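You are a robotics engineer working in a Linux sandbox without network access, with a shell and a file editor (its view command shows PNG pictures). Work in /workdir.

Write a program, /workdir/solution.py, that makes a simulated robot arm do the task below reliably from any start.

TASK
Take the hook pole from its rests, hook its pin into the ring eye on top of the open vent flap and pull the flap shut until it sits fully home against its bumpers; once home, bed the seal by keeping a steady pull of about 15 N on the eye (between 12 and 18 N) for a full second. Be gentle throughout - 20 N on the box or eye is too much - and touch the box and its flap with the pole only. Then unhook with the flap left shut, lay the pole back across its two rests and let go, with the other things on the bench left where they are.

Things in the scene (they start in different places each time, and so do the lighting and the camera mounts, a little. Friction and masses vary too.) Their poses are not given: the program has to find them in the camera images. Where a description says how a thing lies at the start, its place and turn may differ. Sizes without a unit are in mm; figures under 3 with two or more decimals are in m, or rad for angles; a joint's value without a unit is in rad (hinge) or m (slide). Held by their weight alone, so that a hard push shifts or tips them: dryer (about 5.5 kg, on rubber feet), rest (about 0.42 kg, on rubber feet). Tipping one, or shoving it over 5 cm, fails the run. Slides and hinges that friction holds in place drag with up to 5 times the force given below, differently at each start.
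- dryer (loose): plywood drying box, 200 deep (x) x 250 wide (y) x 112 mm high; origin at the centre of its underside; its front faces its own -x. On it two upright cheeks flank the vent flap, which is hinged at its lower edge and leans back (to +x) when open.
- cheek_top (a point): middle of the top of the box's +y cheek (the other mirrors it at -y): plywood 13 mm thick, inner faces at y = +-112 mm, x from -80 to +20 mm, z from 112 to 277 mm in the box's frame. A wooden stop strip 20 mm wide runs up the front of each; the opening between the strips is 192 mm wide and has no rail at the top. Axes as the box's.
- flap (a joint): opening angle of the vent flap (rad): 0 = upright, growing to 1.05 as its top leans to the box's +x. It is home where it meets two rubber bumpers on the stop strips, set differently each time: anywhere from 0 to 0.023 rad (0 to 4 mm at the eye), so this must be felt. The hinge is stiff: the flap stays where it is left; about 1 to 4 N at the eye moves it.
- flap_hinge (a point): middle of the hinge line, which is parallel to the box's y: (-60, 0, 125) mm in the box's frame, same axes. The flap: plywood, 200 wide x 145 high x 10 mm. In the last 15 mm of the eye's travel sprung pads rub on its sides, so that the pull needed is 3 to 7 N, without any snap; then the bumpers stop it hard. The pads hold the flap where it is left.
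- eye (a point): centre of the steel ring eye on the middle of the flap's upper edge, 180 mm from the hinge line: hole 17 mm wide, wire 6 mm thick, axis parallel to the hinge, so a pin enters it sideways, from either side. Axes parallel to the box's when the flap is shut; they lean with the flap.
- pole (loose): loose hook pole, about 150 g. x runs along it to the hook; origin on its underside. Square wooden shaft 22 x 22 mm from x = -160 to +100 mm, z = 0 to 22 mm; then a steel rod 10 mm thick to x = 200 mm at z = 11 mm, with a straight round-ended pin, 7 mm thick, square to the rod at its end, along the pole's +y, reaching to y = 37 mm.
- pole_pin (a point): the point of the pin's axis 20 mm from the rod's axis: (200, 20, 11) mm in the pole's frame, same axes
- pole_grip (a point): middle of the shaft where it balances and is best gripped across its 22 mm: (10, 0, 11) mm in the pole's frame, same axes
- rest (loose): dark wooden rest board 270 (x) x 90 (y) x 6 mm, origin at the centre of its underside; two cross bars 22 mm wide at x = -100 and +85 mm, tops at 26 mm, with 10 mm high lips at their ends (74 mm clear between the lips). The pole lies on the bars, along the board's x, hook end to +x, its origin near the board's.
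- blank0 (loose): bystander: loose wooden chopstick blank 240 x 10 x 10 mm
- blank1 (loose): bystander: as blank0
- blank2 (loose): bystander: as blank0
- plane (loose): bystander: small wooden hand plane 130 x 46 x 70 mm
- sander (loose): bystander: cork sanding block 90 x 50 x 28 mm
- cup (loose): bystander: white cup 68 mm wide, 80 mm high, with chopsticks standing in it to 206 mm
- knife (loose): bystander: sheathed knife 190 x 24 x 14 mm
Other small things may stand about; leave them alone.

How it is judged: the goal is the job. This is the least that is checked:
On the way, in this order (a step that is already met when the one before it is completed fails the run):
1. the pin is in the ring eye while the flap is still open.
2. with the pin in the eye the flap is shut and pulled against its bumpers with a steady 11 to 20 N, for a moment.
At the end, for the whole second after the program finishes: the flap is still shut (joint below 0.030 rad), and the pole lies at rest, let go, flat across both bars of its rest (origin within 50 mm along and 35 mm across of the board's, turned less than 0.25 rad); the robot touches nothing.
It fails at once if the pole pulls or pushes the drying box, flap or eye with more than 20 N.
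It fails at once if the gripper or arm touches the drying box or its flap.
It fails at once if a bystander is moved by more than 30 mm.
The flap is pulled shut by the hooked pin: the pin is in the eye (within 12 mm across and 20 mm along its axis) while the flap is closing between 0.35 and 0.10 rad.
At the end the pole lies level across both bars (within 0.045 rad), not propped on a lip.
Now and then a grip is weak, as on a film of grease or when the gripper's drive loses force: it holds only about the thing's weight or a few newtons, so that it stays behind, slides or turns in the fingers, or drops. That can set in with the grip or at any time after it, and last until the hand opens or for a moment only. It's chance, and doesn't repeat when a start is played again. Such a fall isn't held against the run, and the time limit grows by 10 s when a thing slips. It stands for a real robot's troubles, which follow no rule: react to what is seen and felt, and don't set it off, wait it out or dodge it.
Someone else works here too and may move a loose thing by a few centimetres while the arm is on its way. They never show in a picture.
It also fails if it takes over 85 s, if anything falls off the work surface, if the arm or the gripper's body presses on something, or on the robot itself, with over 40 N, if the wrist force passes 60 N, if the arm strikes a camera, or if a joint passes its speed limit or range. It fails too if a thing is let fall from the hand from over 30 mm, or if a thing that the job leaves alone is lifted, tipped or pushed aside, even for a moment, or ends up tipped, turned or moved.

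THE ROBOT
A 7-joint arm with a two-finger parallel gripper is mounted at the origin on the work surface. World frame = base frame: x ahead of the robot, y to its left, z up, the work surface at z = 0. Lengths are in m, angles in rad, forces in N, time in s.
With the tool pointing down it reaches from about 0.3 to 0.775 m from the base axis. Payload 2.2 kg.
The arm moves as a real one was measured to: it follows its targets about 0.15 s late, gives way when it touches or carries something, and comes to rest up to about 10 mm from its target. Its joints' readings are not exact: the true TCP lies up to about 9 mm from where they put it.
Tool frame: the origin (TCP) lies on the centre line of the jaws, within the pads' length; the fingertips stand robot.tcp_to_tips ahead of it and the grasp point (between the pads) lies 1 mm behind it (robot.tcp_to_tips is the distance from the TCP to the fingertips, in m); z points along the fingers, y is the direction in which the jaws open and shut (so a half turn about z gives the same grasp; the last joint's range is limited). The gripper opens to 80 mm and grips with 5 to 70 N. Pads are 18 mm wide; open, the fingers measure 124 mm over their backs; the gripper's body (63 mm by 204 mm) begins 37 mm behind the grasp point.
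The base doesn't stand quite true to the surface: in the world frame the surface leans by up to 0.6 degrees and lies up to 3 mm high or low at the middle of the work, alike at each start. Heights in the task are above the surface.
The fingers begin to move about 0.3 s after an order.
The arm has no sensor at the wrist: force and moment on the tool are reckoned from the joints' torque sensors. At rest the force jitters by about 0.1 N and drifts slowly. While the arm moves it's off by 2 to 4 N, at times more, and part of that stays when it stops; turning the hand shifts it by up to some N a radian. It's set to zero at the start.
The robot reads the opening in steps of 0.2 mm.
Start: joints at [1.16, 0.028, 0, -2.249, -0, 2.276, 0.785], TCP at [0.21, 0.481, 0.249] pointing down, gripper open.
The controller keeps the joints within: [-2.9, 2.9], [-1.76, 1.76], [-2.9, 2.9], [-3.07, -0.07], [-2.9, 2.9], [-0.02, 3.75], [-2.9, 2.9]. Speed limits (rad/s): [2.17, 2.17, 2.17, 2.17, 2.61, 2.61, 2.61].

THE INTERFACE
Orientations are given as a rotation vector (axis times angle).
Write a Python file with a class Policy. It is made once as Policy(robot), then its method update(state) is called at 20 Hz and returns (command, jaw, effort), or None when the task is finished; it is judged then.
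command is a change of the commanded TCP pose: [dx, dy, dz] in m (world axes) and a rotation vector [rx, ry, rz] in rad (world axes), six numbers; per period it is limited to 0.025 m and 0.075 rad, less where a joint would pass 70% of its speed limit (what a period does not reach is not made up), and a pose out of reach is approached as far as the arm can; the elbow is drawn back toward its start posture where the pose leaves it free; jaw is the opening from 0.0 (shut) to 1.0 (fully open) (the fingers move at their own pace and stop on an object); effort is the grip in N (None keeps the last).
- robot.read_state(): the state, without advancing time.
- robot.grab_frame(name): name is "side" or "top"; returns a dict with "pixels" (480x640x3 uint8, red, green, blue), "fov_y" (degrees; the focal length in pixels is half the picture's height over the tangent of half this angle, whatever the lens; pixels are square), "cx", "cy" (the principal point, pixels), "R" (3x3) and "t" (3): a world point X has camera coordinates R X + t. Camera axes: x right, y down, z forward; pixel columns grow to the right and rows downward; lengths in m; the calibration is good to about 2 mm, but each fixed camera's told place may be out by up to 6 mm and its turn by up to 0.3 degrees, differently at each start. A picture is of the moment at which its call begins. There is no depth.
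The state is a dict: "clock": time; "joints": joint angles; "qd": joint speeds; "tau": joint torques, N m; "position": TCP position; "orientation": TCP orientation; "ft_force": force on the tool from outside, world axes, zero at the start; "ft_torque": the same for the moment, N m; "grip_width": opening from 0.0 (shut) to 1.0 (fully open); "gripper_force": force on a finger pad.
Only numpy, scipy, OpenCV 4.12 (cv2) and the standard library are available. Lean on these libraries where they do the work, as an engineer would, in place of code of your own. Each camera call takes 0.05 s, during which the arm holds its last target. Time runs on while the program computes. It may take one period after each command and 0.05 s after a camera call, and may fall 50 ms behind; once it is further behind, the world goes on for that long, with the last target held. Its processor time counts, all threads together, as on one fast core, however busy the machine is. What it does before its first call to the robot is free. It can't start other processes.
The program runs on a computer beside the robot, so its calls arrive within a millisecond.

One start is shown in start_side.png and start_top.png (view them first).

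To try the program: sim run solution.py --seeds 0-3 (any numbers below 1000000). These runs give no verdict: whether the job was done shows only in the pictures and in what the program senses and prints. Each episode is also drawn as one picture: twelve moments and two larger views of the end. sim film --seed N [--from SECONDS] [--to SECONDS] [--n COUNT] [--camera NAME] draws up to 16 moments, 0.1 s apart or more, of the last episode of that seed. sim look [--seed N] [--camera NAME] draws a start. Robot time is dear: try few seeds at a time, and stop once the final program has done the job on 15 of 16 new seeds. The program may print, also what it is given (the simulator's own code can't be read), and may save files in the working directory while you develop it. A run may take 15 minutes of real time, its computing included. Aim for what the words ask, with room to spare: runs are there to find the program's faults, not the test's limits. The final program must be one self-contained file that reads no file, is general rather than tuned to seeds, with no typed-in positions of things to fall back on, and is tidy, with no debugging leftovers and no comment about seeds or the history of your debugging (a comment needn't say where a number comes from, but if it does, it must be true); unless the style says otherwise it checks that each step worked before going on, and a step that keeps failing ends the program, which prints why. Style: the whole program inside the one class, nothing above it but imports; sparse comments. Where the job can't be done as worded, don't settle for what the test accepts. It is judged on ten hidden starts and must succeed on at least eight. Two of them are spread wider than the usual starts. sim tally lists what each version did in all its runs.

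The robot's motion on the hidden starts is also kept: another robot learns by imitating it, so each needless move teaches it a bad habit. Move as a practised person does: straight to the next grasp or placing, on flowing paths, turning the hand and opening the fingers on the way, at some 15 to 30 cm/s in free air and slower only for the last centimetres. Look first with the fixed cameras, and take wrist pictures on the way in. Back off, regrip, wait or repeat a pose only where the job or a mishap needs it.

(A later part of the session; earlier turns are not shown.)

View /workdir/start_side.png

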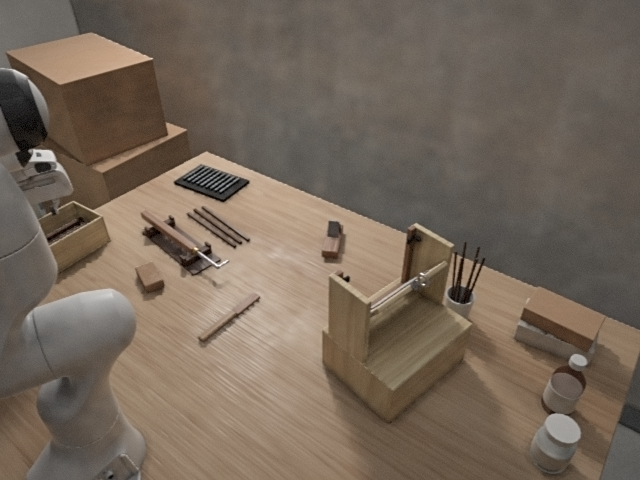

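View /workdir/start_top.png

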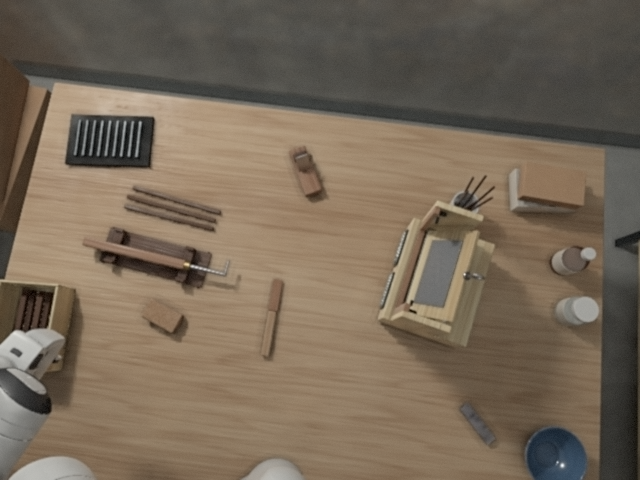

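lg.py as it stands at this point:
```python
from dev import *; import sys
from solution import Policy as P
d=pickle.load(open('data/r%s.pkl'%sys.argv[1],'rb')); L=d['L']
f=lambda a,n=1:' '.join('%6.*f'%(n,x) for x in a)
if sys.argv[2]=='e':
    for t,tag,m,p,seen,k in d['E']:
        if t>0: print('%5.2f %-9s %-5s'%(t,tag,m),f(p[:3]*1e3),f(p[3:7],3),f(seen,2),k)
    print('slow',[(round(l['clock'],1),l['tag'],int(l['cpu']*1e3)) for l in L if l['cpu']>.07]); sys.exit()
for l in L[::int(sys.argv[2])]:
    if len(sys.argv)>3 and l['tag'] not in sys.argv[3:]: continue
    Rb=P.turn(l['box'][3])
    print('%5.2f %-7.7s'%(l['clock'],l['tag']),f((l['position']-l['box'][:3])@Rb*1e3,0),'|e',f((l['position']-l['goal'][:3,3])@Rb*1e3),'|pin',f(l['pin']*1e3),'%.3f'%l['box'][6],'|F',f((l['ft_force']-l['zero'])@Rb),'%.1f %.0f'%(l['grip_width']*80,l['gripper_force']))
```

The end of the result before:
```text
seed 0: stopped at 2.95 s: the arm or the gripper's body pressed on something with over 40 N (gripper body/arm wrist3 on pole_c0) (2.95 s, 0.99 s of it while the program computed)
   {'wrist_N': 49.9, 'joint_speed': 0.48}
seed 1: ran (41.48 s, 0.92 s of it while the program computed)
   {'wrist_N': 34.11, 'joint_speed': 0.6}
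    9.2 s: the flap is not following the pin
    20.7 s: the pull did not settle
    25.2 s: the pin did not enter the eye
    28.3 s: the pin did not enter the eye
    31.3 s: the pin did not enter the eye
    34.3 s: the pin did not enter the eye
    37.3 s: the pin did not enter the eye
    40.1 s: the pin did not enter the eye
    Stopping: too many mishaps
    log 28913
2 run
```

```bash
cd /workdir; python3 lg.py 28913 e | head -50; python3 lg.py 28913 3 | head -110; sim film --seed 0 --from 1 --to 3 --n 8
```

```text
 1.73 pick_up   rest   537.6  338.6    0.7  4.381  0.000  0.000  0.000   0.67   0.74 4
 1.78 pick_up   pole   534.2  318.9   37.9 -1.865  0.003  0.000  0.000   0.78   0.75 4
 2.17 pick_up   rest   537.6  338.5    0.6  4.379  0.000  0.000  0.000   0.65   0.73 6
 2.23 pick_up   pole   534.2  318.9   38.0 -1.865  0.004  0.000  0.000   0.78   0.76 6
 4.86 hook      box    619.5 -119.7   -1.1  5.286  0.004 -0.001  0.657   0.58   0.70 8
 4.91 hook      pole     2.2   -5.6    7.2 -0.002  0.001 -0.001  0.000   0.66   0.72 8
 5.41 hook      box    619.5 -119.8   -1.1  5.285  0.004 -0.001  0.656   0.58   0.69 10
 5.46 hook      pole    -0.8   -1.9    6.1 -0.005  0.009 -0.001  0.000   0.74   0.78 10
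 6.56 hook      box    619.4 -119.8   -1.1  5.285  0.004 -0.001  0.658   0.53   0.67 12
 6.61 hook      pole    -0.5    3.4    5.3 -0.005  0.017 -0.001  0.000   0.69   0.77 12
 8.56 pull_home pole    -0.7    2.9    5.1 -0.003  0.018 -0.001  0.000   0.64   0.77 14
 8.61 pull_home flap   619.5 -119.8   -1.1  5.286  0.004 -0.001  0.654   0.58   0.66 14
 9.16 pull_home pole    -3.6    1.9    5.8 -0.004  0.030 -0.002  0.000   0.64   0.74 16
 9.21 pull_home flap   619.5 -119.8   -1.1  5.286  0.004 -0.001  0.588   0.59   0.43 16
11.21 hook      box    619.5 -119.5   -1.1  5.286  0.004 -0.001  0.511   0.52   0.65 18
11.26 hook      pole    -0.5    2.6    5.7 -0.002  0.022 -0.002  0.000   0.67   0.80 18
11.76 hook      box    619.5 -119.8   -1.1  5.285  0.004 -0.001  0.496   0.56   0.69 20
11.81 hook      pole    -1.1    2.4    5.8 -0.004  0.021 -0.001  0.000   0.63   0.77 20
12.11 hook      box    619.5 -119.8   -1.1  5.285  0.004 -0.001  0.496   0.56   0.67 22
12.16 hook      pole    -1.0    2.1    5.8 -0.003  0.021 -0.001  0.000   0.66   0.76 22
13.86 pull_home pole     0.1    1.9    5.7 -0.002  0.021 -0.001  0.000   0.57   0.80 24
13.91 pull_home flap   619.5 -119.5   -1.1  5.286  0.004 -0.001  0.500   0.64   0.67 24
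14.46 pull_home pole    -1.5    1.6    5.9 -0.005  0.034 -0.001  0.000   0.63   0.77 26
14.51 pull_home flap   619.5 -119.5   -1.1  5.286  0.004 -0.001  0.414   0.50   0.66 26
15.06 pull_home pole    -0.4    2.0    5.8 -0.003  0.037 -0.001  0.000   0.55   0.74 28
15.11 pull_home flap   619.5 -119.5   -1.1  5.286  0.004 -0.001  0.172   0.49   0.55 28
17.86 pull_home pole    -0.1    1.0    6.5 -0.006  0.059 -0.001  0.000   0.54   0.69 30
17.91 pull_home flap   619.5 -119.5   -1.1  5.286  0.004 -0.001 -0.046   0.56   0.64 30
18.51 pull_home pole    -0.7    0.4    6.8 -0.004  0.060 -0.000  0.000   0.53   0.68 32
18.56 pull_home flap   619.5 -119.5   -1.1  5.286  0.004 -0.001 -0.077   0.70   0.60 32
19.11 pull_home pole    -0.6    0.1    6.9 -0.004  0.059 -0.000  0.000   0.53   0.68 34
19.16 pull_home flap   619.5 -119.5   -1.1  5.286  0.004 -0.001 -0.104   0.75   0.49 34
19.76 pull_home pole    -0.5    0.4    6.6 -0.005  0.058 -0.001  0.000   0.55   0.70 36
19.81 pull_home flap   619.5 -119.5   -1.1  5.286  0.004 -0.001 -0.128   0.87   0.49 36
20.36 pull_home pole    -0.1   -0.3    7.2 -0.003  0.058  0.001  0.000   0.54   0.69 38
20.41 pull_home flap   619.5 -119.5   -1.1  5.286  0.004 -0.001 -0.148   0.76   0.43 38
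23.66 hook      box    621.3 -122.2   -1.1  5.286  0.004 -0.001 -0.045   0.51   0.72 40
23.71 hook      pole    -0.1   -0.9    8.4  0.002  0.039  0.001  0.000   0.65   0.68 40
24.26 hook      box    621.3 -122.2   -1.1  5.286  0.004 -0.001 -0.043   0.52   0.72 42
24.31 hook      pole    -0.6   -0.4    8.5  0.000  0.034  0.002  0.000   0.60   0.62 42
26.81 hook      box    621.2 -122.2   -1.1  5.287  0.004 -0.001 -0.047   0.50   0.71 44
26.86 hook      pole    -0.9    0.7    7.5 -0.003  0.025 -0.000  0.000   0.57   0.66 44
27.21 hook      box    621.2 -122.2   -1.1  5.286  0.004 -0.001 -0.048   0.51   0.70 46
27.26 hook      pole     0.4    0.1    8.1 -0.000  0.026  0.001  0.000   0.57   0.64 46
29.96 hook      box    621.2 -122.4   -1.1  5.286  0.004 -0.001 -0.052   0.53   0.72 48
30.01 hook      pole    -0.3   -0.2    8.1 -0.003  0.027  0.001  0.000   0.62   0.64 48
30.41 hook      box    621.2 -122.2   -1.1  5.286  0.004 -0.001 -0.048   0.51   0.70 50
30.46 hook      pole    -0.4   -0.3    8.1 -0.002  0.026  0.001  0.000   0.59   0.67 50
32.81 hook      box    621.2 -122.2   -1.1  5.286  0.004 -0.001 -0.051   0.50   0.72 52
32.86 hook      pole    -0.7    0.9    7.3 -0.003  0.020 -0.001  0.000   0.58   0.69 52
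 0.00 pick_up   -727    -19    250 |e   -0.7   -0.4    0.1 |pin    0.0    0.0    0.0 0.658 |F    0.0    0.0    0.0 80.0 0
 0.93 pick_up   -727    -19    250 |e  -15.2   -9.0    2.8 |pin    0.0    0.0    0.0 0.658 |F   -0.9   -0.4    0.0 80.0 0
 1.08 pick_up   -717    -14    248 |e  -27.2  -16.9    5.9 |pin    0.0    0.0    0.0 0.658 |F   -1.1   -0.8    0.6 80.0 0
 1.23 pick_up   -693     -1    245 |e  -32.5  -21.8    9.0 |pin    0.0    0.0    0.0 0.658 |F   -1.3    0.2    0.9 69.3 0
 1.38 pick_up   -663     13    240 |e  -37.1  -27.8   11.6 |pin    0.0    0.0    0.0 0.658 |F   -0.9    0.3    1.5 60.5 0
 1.53 pick_up   -629     31    232 |e  -41.6  -33.1   14.8 |pin    0.0    0.0    0.0 0.658 |F   -1.0    0.4    0.8 60.0 0
 1.78 pick_up   -582     62    217 |e  -62.2  -41.3   24.4 |pin    0.0    0.0    0.0 0.658 |F   -0.8    0.1   -0.0 60.0 0
 2.08 pick_up   -534     91    199 |e  -73.9  -48.3   44.0 |pin    0.0    0.0    0.0 0.658 |F   -0.5    0.9    0.1 60.0 0
 2.36 pick_up   -481    122    171 |e  -58.5  -39.7   67.5 |pin    0.0    0.0    0.0 0.658 |F   -0.1    2.6    0.1 60.0 0
 2.51 pick_up   -459    136    150 |e  -43.2  -30.1   77.7 |pin    0.0    0.0    0.0 0.658 |F   -3.8    1.0    1.5 60.0 0
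 2.66 pick_up   -428    149    112 |e  -12.9  -16.8   62.2 |pin    0.0    0.0    0.0 0.658 |F   -0.9    2.0    1.9 60.0 0
 2.81 pick_up   -403    159     57 |e   11.6   -7.0   18.2 |pin    0.0    0.0    0.0 0.658 |F    0.0    3.1   -0.8 60.0 0
 2.96 pick_up   -401    169     30 |e   14.1    2.2   -8.2 |pin    0.0    0.0    0.0 0.658 |F   -0.4    0.6    1.5 60.0 0
 3.11 pick_up   -408    174     31 |e    6.6    7.5   -7.1 |pin    0.0    0.0    0.0 0.658 |F   -2.0    2.1    0.8 60.0 0
 3.26 pick_up   -412    174     31 |e    3.3    7.5   -7.6 |pin    0.0    0.0    0.0 0.658 |F   -1.4    2.5    0.8 57.8 0
 3.41 pick_up   -413    174     30 |e    1.8    7.5   -7.7 |pin    0.0    0.0    0.0 0.658 |F   -1.6    2.1    0.9 44.3 0
 3.56 pick_up   -414    174     32 |e    1.0    7.4   -6.2 |pin    0.0    0.0    0.0 0.658 |F   -1.8    3.0    0.3 29.6 0
 3.71 hook      -414    171     35 |e    0.4    4.7   -5.8 |pin -323.3   36.5 -230.2 0.658 |F   -2.0    3.3   -2.1 20.8 70
 3.86 hook      -415    167     37 |e   -0.1    1.0  -15.4 |pin -323.7   32.9 -227.3 0.658 |F   -2.6    2.9   -2.9 20.8 70
 4.01 hook      -415    167     46 |e   -0.4    1.2  -27.9 |pin -323.8   33.2 -219.5 0.658 |F   -2.6    2.3   -3.0 20.8 70
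 4.16 hook      -415    169     66 |e   -0.8    3.0  -37.1 |pin -324.1   34.3 -200.2 0.658 |F   -2.1    2.7   -3.0 20.8 70
 4.31 hook      -415    170     95 |e   -2.1    5.2  -43.0 |pin -324.8   34.5 -170.9 0.658 |F   -1.9    2.8   -2.6 20.8 70
 4.46 hook      -415    169    131 |e   -5.0    8.4  -47.7 |pin -324.1   34.4 -135.8 0.658 |F   -1.1    1.9   -2.3 20.8 70
 4.61 hook      -413    167    172 |e  -10.9   14.2  -50.5 |pin -317.9   37.3  -97.1 0.658 |F   -1.9    2.3   -1.2 20.8 70
 4.86 hook      -401    156    238 |e  -28.3   31.8  -51.8 |pin -293.2   42.4  -37.4 0.658 |F   -0.6    3.3    1.0 20.8 70
 5.01 hook      -390    146    262 |e  -45.8   47.3  -56.4 |pin -278.7   41.7  -14.6 0.658 |F   -3.0    3.7   -3.5 20.8 70
 5.16 hook      -362    128    301 |e  -51.1   58.7  -35.3 |pin -239.0   45.7   16.9 0.658 |F   -3.6    5.2   -0.5 20.8 70
 5.41 hook      -302     70    352 |e  -49.4   49.6    3.9 |pin -167.5   27.4   54.5 0.658 |F   -0.1    2.5    0.7 20.8 70
 5.56 hook      -282     47    354 |e  -62.5   51.4    7.0 |pin -147.8   26.4   49.8 0.658 |F   -6.2    6.0   -1.7 20.8 70
 5.71 hook      -233     13    354 |e  -43.3   38.6   11.8 |pin  -98.6   10.2   44.0 0.658 |F   -3.1    5.4   -2.3 20.8 70
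 5.86 hook      -180    -27    352 |e  -15.8   12.9   18.2 |pin  -47.2  -19.0   37.5 0.658 |F    0.2    2.5   -1.4 20.8 70
 6.01 hook      -157    -48    344 |e  -11.8   -0.4   19.6 |pin  -25.2  -34.1   28.3 0.658 |F   -3.6    2.8   -1.4 20.8 70
 6.16 hook      -147    -55    335 |e  -12.1   -5.5   17.7 |pin  -14.8  -38.3   19.4 0.658 |F   -4.4    4.3   -2.1 20.8 70
 6.31 hook      -135    -59    327 |e   -3.2   -9.2   11.8 |pin   -3.3  -41.0   11.7 0.658 |F   -4.3    3.5   -2.0 20.8 70
 6.56 hook      -129    -57    317 |e    2.7   -7.1    2.3 |pin    2.5  -38.2    1.8 0.658 |F   -3.7    4.8   -2.1 20.8 70
 6.71 hook      -132    -54    317 |e    0.0   -1.3    1.2 |pin   -0.8  -28.8   -1.2 0.658 |F   -3.9    4.4   -1.4 20.8 70
 6.86 hook      -134    -52    316 |e   -1.5    2.5    0.4 |pin   -2.3  -26.1   -1.5 0.658 |F   -4.0    5.3   -1.7 20.8 70
 7.01 hook      -132    -53    316 |e    0.3    1.3    0.5 |pin   -0.3  -28.3   -1.0 0.658 |F    0.3    0.2    0.1 20.8 70
 7.16 hook      -130    -55    317 |e    2.3   -3.6    0.8 |pin    1.9  -30.4   -0.4 0.658 |F    0.5   -0.3   -0.2 20.8 70
 7.31 hook      -130    -54    317 |e    1.6   -9.3    1.1 |pin    1.3  -29.6    0.3 0.658 |F    0.5   -0.7    0.2 20.8 70
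 7.46 hook      -133    -50    317 |e   -1.3  -13.2    1.4 |pin   -1.8  -24.7    0.8 0.658 |F    0.3   -1.6    0.1 20.8 70
 7.61 hook      -135    -43    317 |e   -2.5  -13.7    1.6 |pin   -3.0  -16.5    1.4 0.658 |F   -0.2   -1.3    0.1 20.8 70
 7.76 hook      -134    -34    317 |e   -1.6  -11.0    1.0 |pin   -2.1   -7.2    1.0 0.658 |F    0.8   -0.5    1.0 20.8 70
 7.91 hook      -132    -26    316 |e    0.0   -6.1   -0.2 |pin   -0.5    1.0   -0.1 0.658 |F    0.8   -0.6    0.3 20.8 70
 8.06 pull_ho   -131    -21    315 |e    2.1   -0.9   -1.8 |pin   -4.0    6.3    3.0 0.693 |F    1.0   -0.3    0.9 20.8 70
 8.21 pull_ho   -130    -20    315 |e    5.6    0.8   -4.3 |pin   -3.6    7.4    3.5 0.696 |F    0.9   -0.6    1.0 20.8 70
 8.36 pull_ho   -130    -19    315 |e    9.8    2.6   -7.6 |pin   -3.4    8.8    3.8 0.691 |F    1.5   -1.0    0.9 20.8 70
 8.61 pull_ho   -133    -16    317 |e   19.2    8.3  -15.9 |pin   -1.4   12.8    1.5 0.654 |F    1.1   -2.0    0.2 20.8 70
 8.76 pull_ho   -137    -15    323 |e   23.4   11.0  -14.2 |pin   -2.5   13.2    5.2 0.634 |F    6.2   -1.1   -2.3 20.8 70
 8.91 pull_ho   -142    -16    330 |e   27.2   12.1   -8.1 |pin   -0.8   12.7    8.1 0.588 |F    6.9   -1.5   -1.7 20.8 70
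 9.16 pull_ho   -159    -17    332 |e   25.8   13.9   -5.4 |pin   -3.6   11.9    4.0 0.500 |F    7.3   -0.1   -1.2 20.8 70
 9.31 hook      -167    -18    333 |e   17.2   12.2   -4.6 |pin  -27.7    9.3   14.8 0.588 |F    6.9    1.1   -1.5 20.8 70
 9.46 hook      -177    -20    333 |e    4.9    9.8   -3.5 |pin  -36.8    7.5   18.6 0.588 |F    5.2    1.1   -1.7 20.8 70
 9.61 hook      -176    -23    334 |e  -20.1   -6.2    1.2 |pin  -35.9    4.0   19.2 0.588 |F    0.1   -0.3    0.4 20.8 70
 9.76 hook      -174    -25    333 |e  -17.4   -7.7    0.7 |pin  -33.0    1.5   18.9 0.588 |F   -0.6   -0.4    0.7 20.8 70
 9.91 hook      -167    -25    332 |e  -11.3   -8.3   -0.4 |pin  -26.5   -0.6   18.6 0.588 |F   -2.1   -1.7    0.7 20.8 70
10.06 hook      -166    -23    327 |e   -9.9   -6.3   -5.1 |pin  -25.2    1.5   13.8 0.588 |F   -5.2   -2.6    1.4 20.8 70
10.21 hook      -164    -19    325 |e   -7.5    2.0   -7.1 |pin  -22.7    6.2   12.1 0.588 |F   -4.5   -2.0    1.5 20.8 70
10.36 hook      -160    -16    324 |e   -3.4   13.4   -8.1 |pin  -18.5    7.6   11.1 0.588 |F   -4.6   -1.0    1.3 20.8 70
10.51 hook      -156    -18    324 |e    0.0   22.6   -8.5 |pin  -15.1    6.1   10.6 0.588 |F   -5.1    1.0    1.6 20.8 70
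10.66 hook      -153    -23    322 |e    3.5   27.2  -10.3 |pin  -11.8    1.3    8.2 0.588 |F   -4.5    1.7    1.2 20.8 70
10.81 hook      -151    -34    321 |e    4.8   21.3  -10.8 |pin  -10.7   -9.6    7.0 0.588 |F   -2.8    1.4    0.8 20.8 70
10.96 hook      -151    -47    324 |e    5.5    8.5   -8.7 |pin   -9.9  -23.6    9.1 0.588 |F    0.6    0.1   -0.3 20.8 70
11.21 hook      -152    -57    326 |e    1.3   -2.2    0.8 |pin    0.8  -34.1    4.0 0.511 |F    0.7    0.2   -0.3 20.8 70
11.36 hook      -154    -56    324 |e    1.4   -1.5    3.9 |pin    2.5  -31.0    3.3 0.511 |F    1.8    0.0    0.4 20.8 70
11.51 hook      -161    -52    316 |e   -4.7    2.0   -3.8 |pin   -4.1  -28.8   -3.4 0.511 |F    1.1    0.1   -0.3 20.8 70
11.76 hook      -160    -53    314 |e   -3.4    1.5   -6.0 |pin   -3.1  -30.9   -4.9 0.511 |F    1.0   -0.1   -0.6 20.8 70
11.91 hook      -157    -54    314 |e   -1.1    0.4   -5.2 |pin   -0.9  -33.5   -3.5 0.511 |F    1.0   -0.6   -0.7 20.8 70
12.16 hook      -155    -53    318 |e    1.1    1.3   -1.9 |pin    1.8  -32.9    0.4 0.511 |F    1.5   -0.8   -0.3 20.8 70
12.31 hook      -156    -52    318 |e    0.4    1.0   -1.6 |pin    1.2  -31.9    0.9 0.511 |F   -0.1   -0.0    0.3 20.8 70
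12.46 hook      -157    -52    318 |e   -0.5   -2.8   -1.6 |pin    0.2  -30.8    1.1 0.511 |F    0.0   -0.4    0.5 20.8 70
12.61 hook      -158    -50    319 |e   -1.6   -8.3   -0.9 |pin   -0.9  -28.8    2.1 0.511 |F   -0.4   -0.4    0.8 20.8 70
12.76 hook      -159    -47    321 |e   -3.1  -12.6    1.3 |pin   -2.5  -24.0    5.0 0.511 |F   -1.3   -1.2    1.4 20.8 70
12.91 hook      -160    -40    321 |e   -3.7  -13.3    1.8 |pin   -3.1  -16.8    6.0 0.511 |F   -1.0   -0.5    0.8 20.8 70
13.06 hook      -159    -31    319 |e   -3.0  -10.3   -0.5 |pin   -2.4   -8.3    3.4 0.511 |F   -0.9   -0.4    1.0 20.8 70
13.21 hook      -157    -23    316 |e   -1.4   -4.4   -3.2 |pin   -0.8   -0.3    0.3 0.511 |F   -1.1   -0.8    1.3 20.8 70
13.36 pull_ho   -156    -18    315 |e    1.0    1.1   -5.1 |pin   -4.6    4.9    2.0 0.545 |F   -1.0    0.1    1.2 20.8 70
13.51 pull_ho   -155    -16    315 |e    4.6    2.9   -6.9 |pin   -4.4    6.4    2.5 0.548 |F   -1.3   -0.2    1.8 20.8 70
13.66 pull_ho   -156    -15    316 |e    8.9    4.5   -9.7 |pin   -4.3    7.7    2.5 0.541 |F   -0.8   -0.0    1.1 20.8 70
13.91 pull_ho   -160    -12    317 |e   18.6    9.8  -16.6 |pin   -0.7   11.4   -0.1 0.500 |F   -0.8    0.3   -0.1 20.8 70
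14.06 pull_ho   -165    -10    321 |e   22.7   13.5  -14.6 |pin   -3.5   12.7    4.2 0.488 |F    4.2    0.3   -1.5 20.8 70
14.21 pull_ho   -170    -11    327 |e   27.2   14.3   -9.4 |pin   -2.1   11.8    7.6 0.450 |F    5.3    1.1   -1.4 20.8 70
14.46 pull_ho   -186    -12    327 |e   27.1   15.3   -6.0 |pin   -3.5   10.9    5.2 0.361 |F    3.8    0.7   -1.8 20.8 70
14.61 pull_ho   -194    -14    326 |e   28.9   14.2   -5.2 |pin   -4.3    7.8    3.0 0.311 |F    5.4    1.7   -1.2 20.8 70
14.76 pull_ho   -210    -15    324 |e   23.6   13.4   -1.8 |pin   -4.7    6.3    2.1 0.228 |F    4.0    1.9   -0.5 20.8 70
14.96 pull_ho   -224    -19    318 |e   20.1    9.9   -1.6 |pin   -4.7    1.7    3.1 0.152 |F    3.0    1.1   -0.5 20.8 70
15.16 pull_ho   -231    -20    313 |e   21.5    8.7   -4.6 |pin   -4.8    0.6    2.8 0.122 |F    5.2    0.4    0.1 20.8 70
15.31 pull_ho   -240    -20    309 |e   17.4    9.0   -4.7 |pin   -4.9    0.6    2.3 0.074 |F    6.3    1.4   -2.0 20.8 70
15.46 pull_ho   -243    -20    307 |e   17.5    8.6   -6.4 |pin   -4.8    0.0    4.9 0.059 |F    7.7    1.8   -0.9 20.8 70
15.61 pull_ho   -245    -20    305 |e   17.5    8.5   -8.4 |pin   -4.9   -0.3    4.3 0.044 |F    6.7    1.3   -1.5 20.8 70
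15.76 pull_ho   -248    -20    306 |e   17.7    8.9   -7.9 |pin   -5.0   -0.0    4.8 0.029 |F    6.2    1.0   -1.4 20.8 70
15.91 pull_ho   -251    -20    306 |e   17.6    8.9   -7.5 |pin   -5.1    0.0    4.9 0.014 |F    7.4    0.9   -1.9 20.8 70
16.06 pull_ho   -251    -20    306 |e   19.6    8.8   -7.0 |pin   -5.1   -0.1    5.6 0.013 |F    9.6    0.9   -1.7 20.8 70
16.21 pull_ho   -251    -20    306 |e   20.8    8.9   -6.6 |pin   -5.1   -0.1    5.9 0.012 |F   11.3    1.0   -1.7 20.8 70
16.36 pull_ho   -252    -20    306 |e   21.6    8.9   -6.4 |pin   -5.1   -0.2    6.3 0.011 |F   12.2    1.1   -1.7 20.8 70
16.51 pull_ho   -252    -20    305 |e   21.7    9.0   -6.4 |pin   -5.1   -0.1    6.1 0.006 |F   12.2    0.9   -1.5 20.8 70
16.66 pull_ho   -254    -19    305 |e   21.6    9.2   -6.7 |pin   -5.2    0.0    5.8 0.000 |F   11.7    0.9   -1.1 20.8 70
16.81 pull_ho   -255    -19    305 |e   21.7    9.4   -6.9 |pin   -6.3    0.1    5.7 0.000 |F   11.9    0.5   -0.8 20.8 70
16.96 pull_ho   -256    -19    305 |e   21.6    9.5   -7.0 |pin   -7.5    0.2    5.7 0.000 |F   11.8    0.5   -0.9 20.8 70
17.11 pull_ho   -257    -19    305 |e   21.5    9.6   -7.0 |pin   -8.7    0.3    5.8 0.000 |F   11.8    0.4   -0.7 20.8 70
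17.26 pull_ho   -258    -19    305 |e   21.4    9.7   -7.0 |pin  -10.0    0.4    5.8 0.000 |F   11.5    0.4   -0.6 20.8 70
17.41 pull_ho   -260    -19    305 |e   21.4    9.8   -7.1 |pin  -11.2    0.4    5.8 0.000 |F   11.6    0.5   -0.8 20.8 70
17.56 pull_ho   -261    -19    305 |e   21.4    9.9   -7.1 |pin  -12.4    0.5    5.8 0.000 |F   11.6    0.4   -0.6 20.8 70
17.76 pull_ho   -262    -19    305 |e   21.6   10.0   -7.2 |pin  -13.9    0.6    5.8 0.000 |F   11.3    0.7   -0.6 20.8 70
17.96 pull_ho   -263    -19    305 |e   22.3   10.0   -7.2 |pin  -14.7   -1.0    2.3 0.000 |F   11.5    0.7   -0.6 20.8 70
18.11 pull_ho   -265    -18    305 |e   21.9   10.3   -7.3 |pin  -16.4   -0.8    2.2 0.000 |F   11.4    0.6   -0.4 20.8 70
18.26 pull_ho   -267    -18    304 |e   21.4   10.3   -7.3 |pin  -18.0   -0.8    2.2 0.000 |F   11.9    0.5   -0.1 20.8 70
18.51 pull_ho   -268    -18    304 |e   21.7   10.4   -7.3 |pin  -19.7   -0.7    2.3 0.000 |F   11.7    0.0    0.0 20.8 70
18.66 pull_ho   -269    -18    304 |e   22.0   10.5   -7.3 |pin  -21.0   -0.8    2.5 0.000 |F   12.2    0.1    0.1 20.8 70
18.81 pull_ho   -271    -18    304 |e   21.4   10.6   -7.5 |pin  -22.6   -0.7    2.3 0.000 |F   12.1    0.2   -0.1 20.8 70
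picture: /workdir/pics/part_0_0.png
Traceback (most recent call last):
  File "/workdir/lg.py", line 12, in <module>
    print('%5.2f %-7.7s'%(l['clock'],l['tag']),f((l['position']-l['box'][:3])@Rb*1e3,0),'|e',f((l['position']-l['goal'][:3,3])@Rb*1e3),'|pin',f(l['pin']*1e3),'%.3f'%l['box'][6],'|F',f((l['ft_force']-l['zero'])@Rb),'%.1f %.0f'%(l['grip_width']*80,l['gripper_force']))
    ~~~~~^^^^^^^^^^^^^^^^^^^^^^^^^^^^^^^^^^^^^^^^^^^^^^^^^^^^^^^^^^^^^^^^^^^^^^^^^^^^^^^^^^^^^^^^^^^^^^^^^^^^^^^^^^^^^^^^^^^^^^^^^^^^^^^^^^^^^^^^^^^^^^^^^^^^^^^^^^^^^^^^^^^^^^^^^^^^^^^^^^^^^^^^^^^^^^^^^^^^^^^^^^^^^^^^^^^^^^^^^^^^^^^^^^^^^^^^^^^^^^^^^^^^^^^^^^^^^^^^^
BrokenPipeError: [Errno 32] Broken pipe
```

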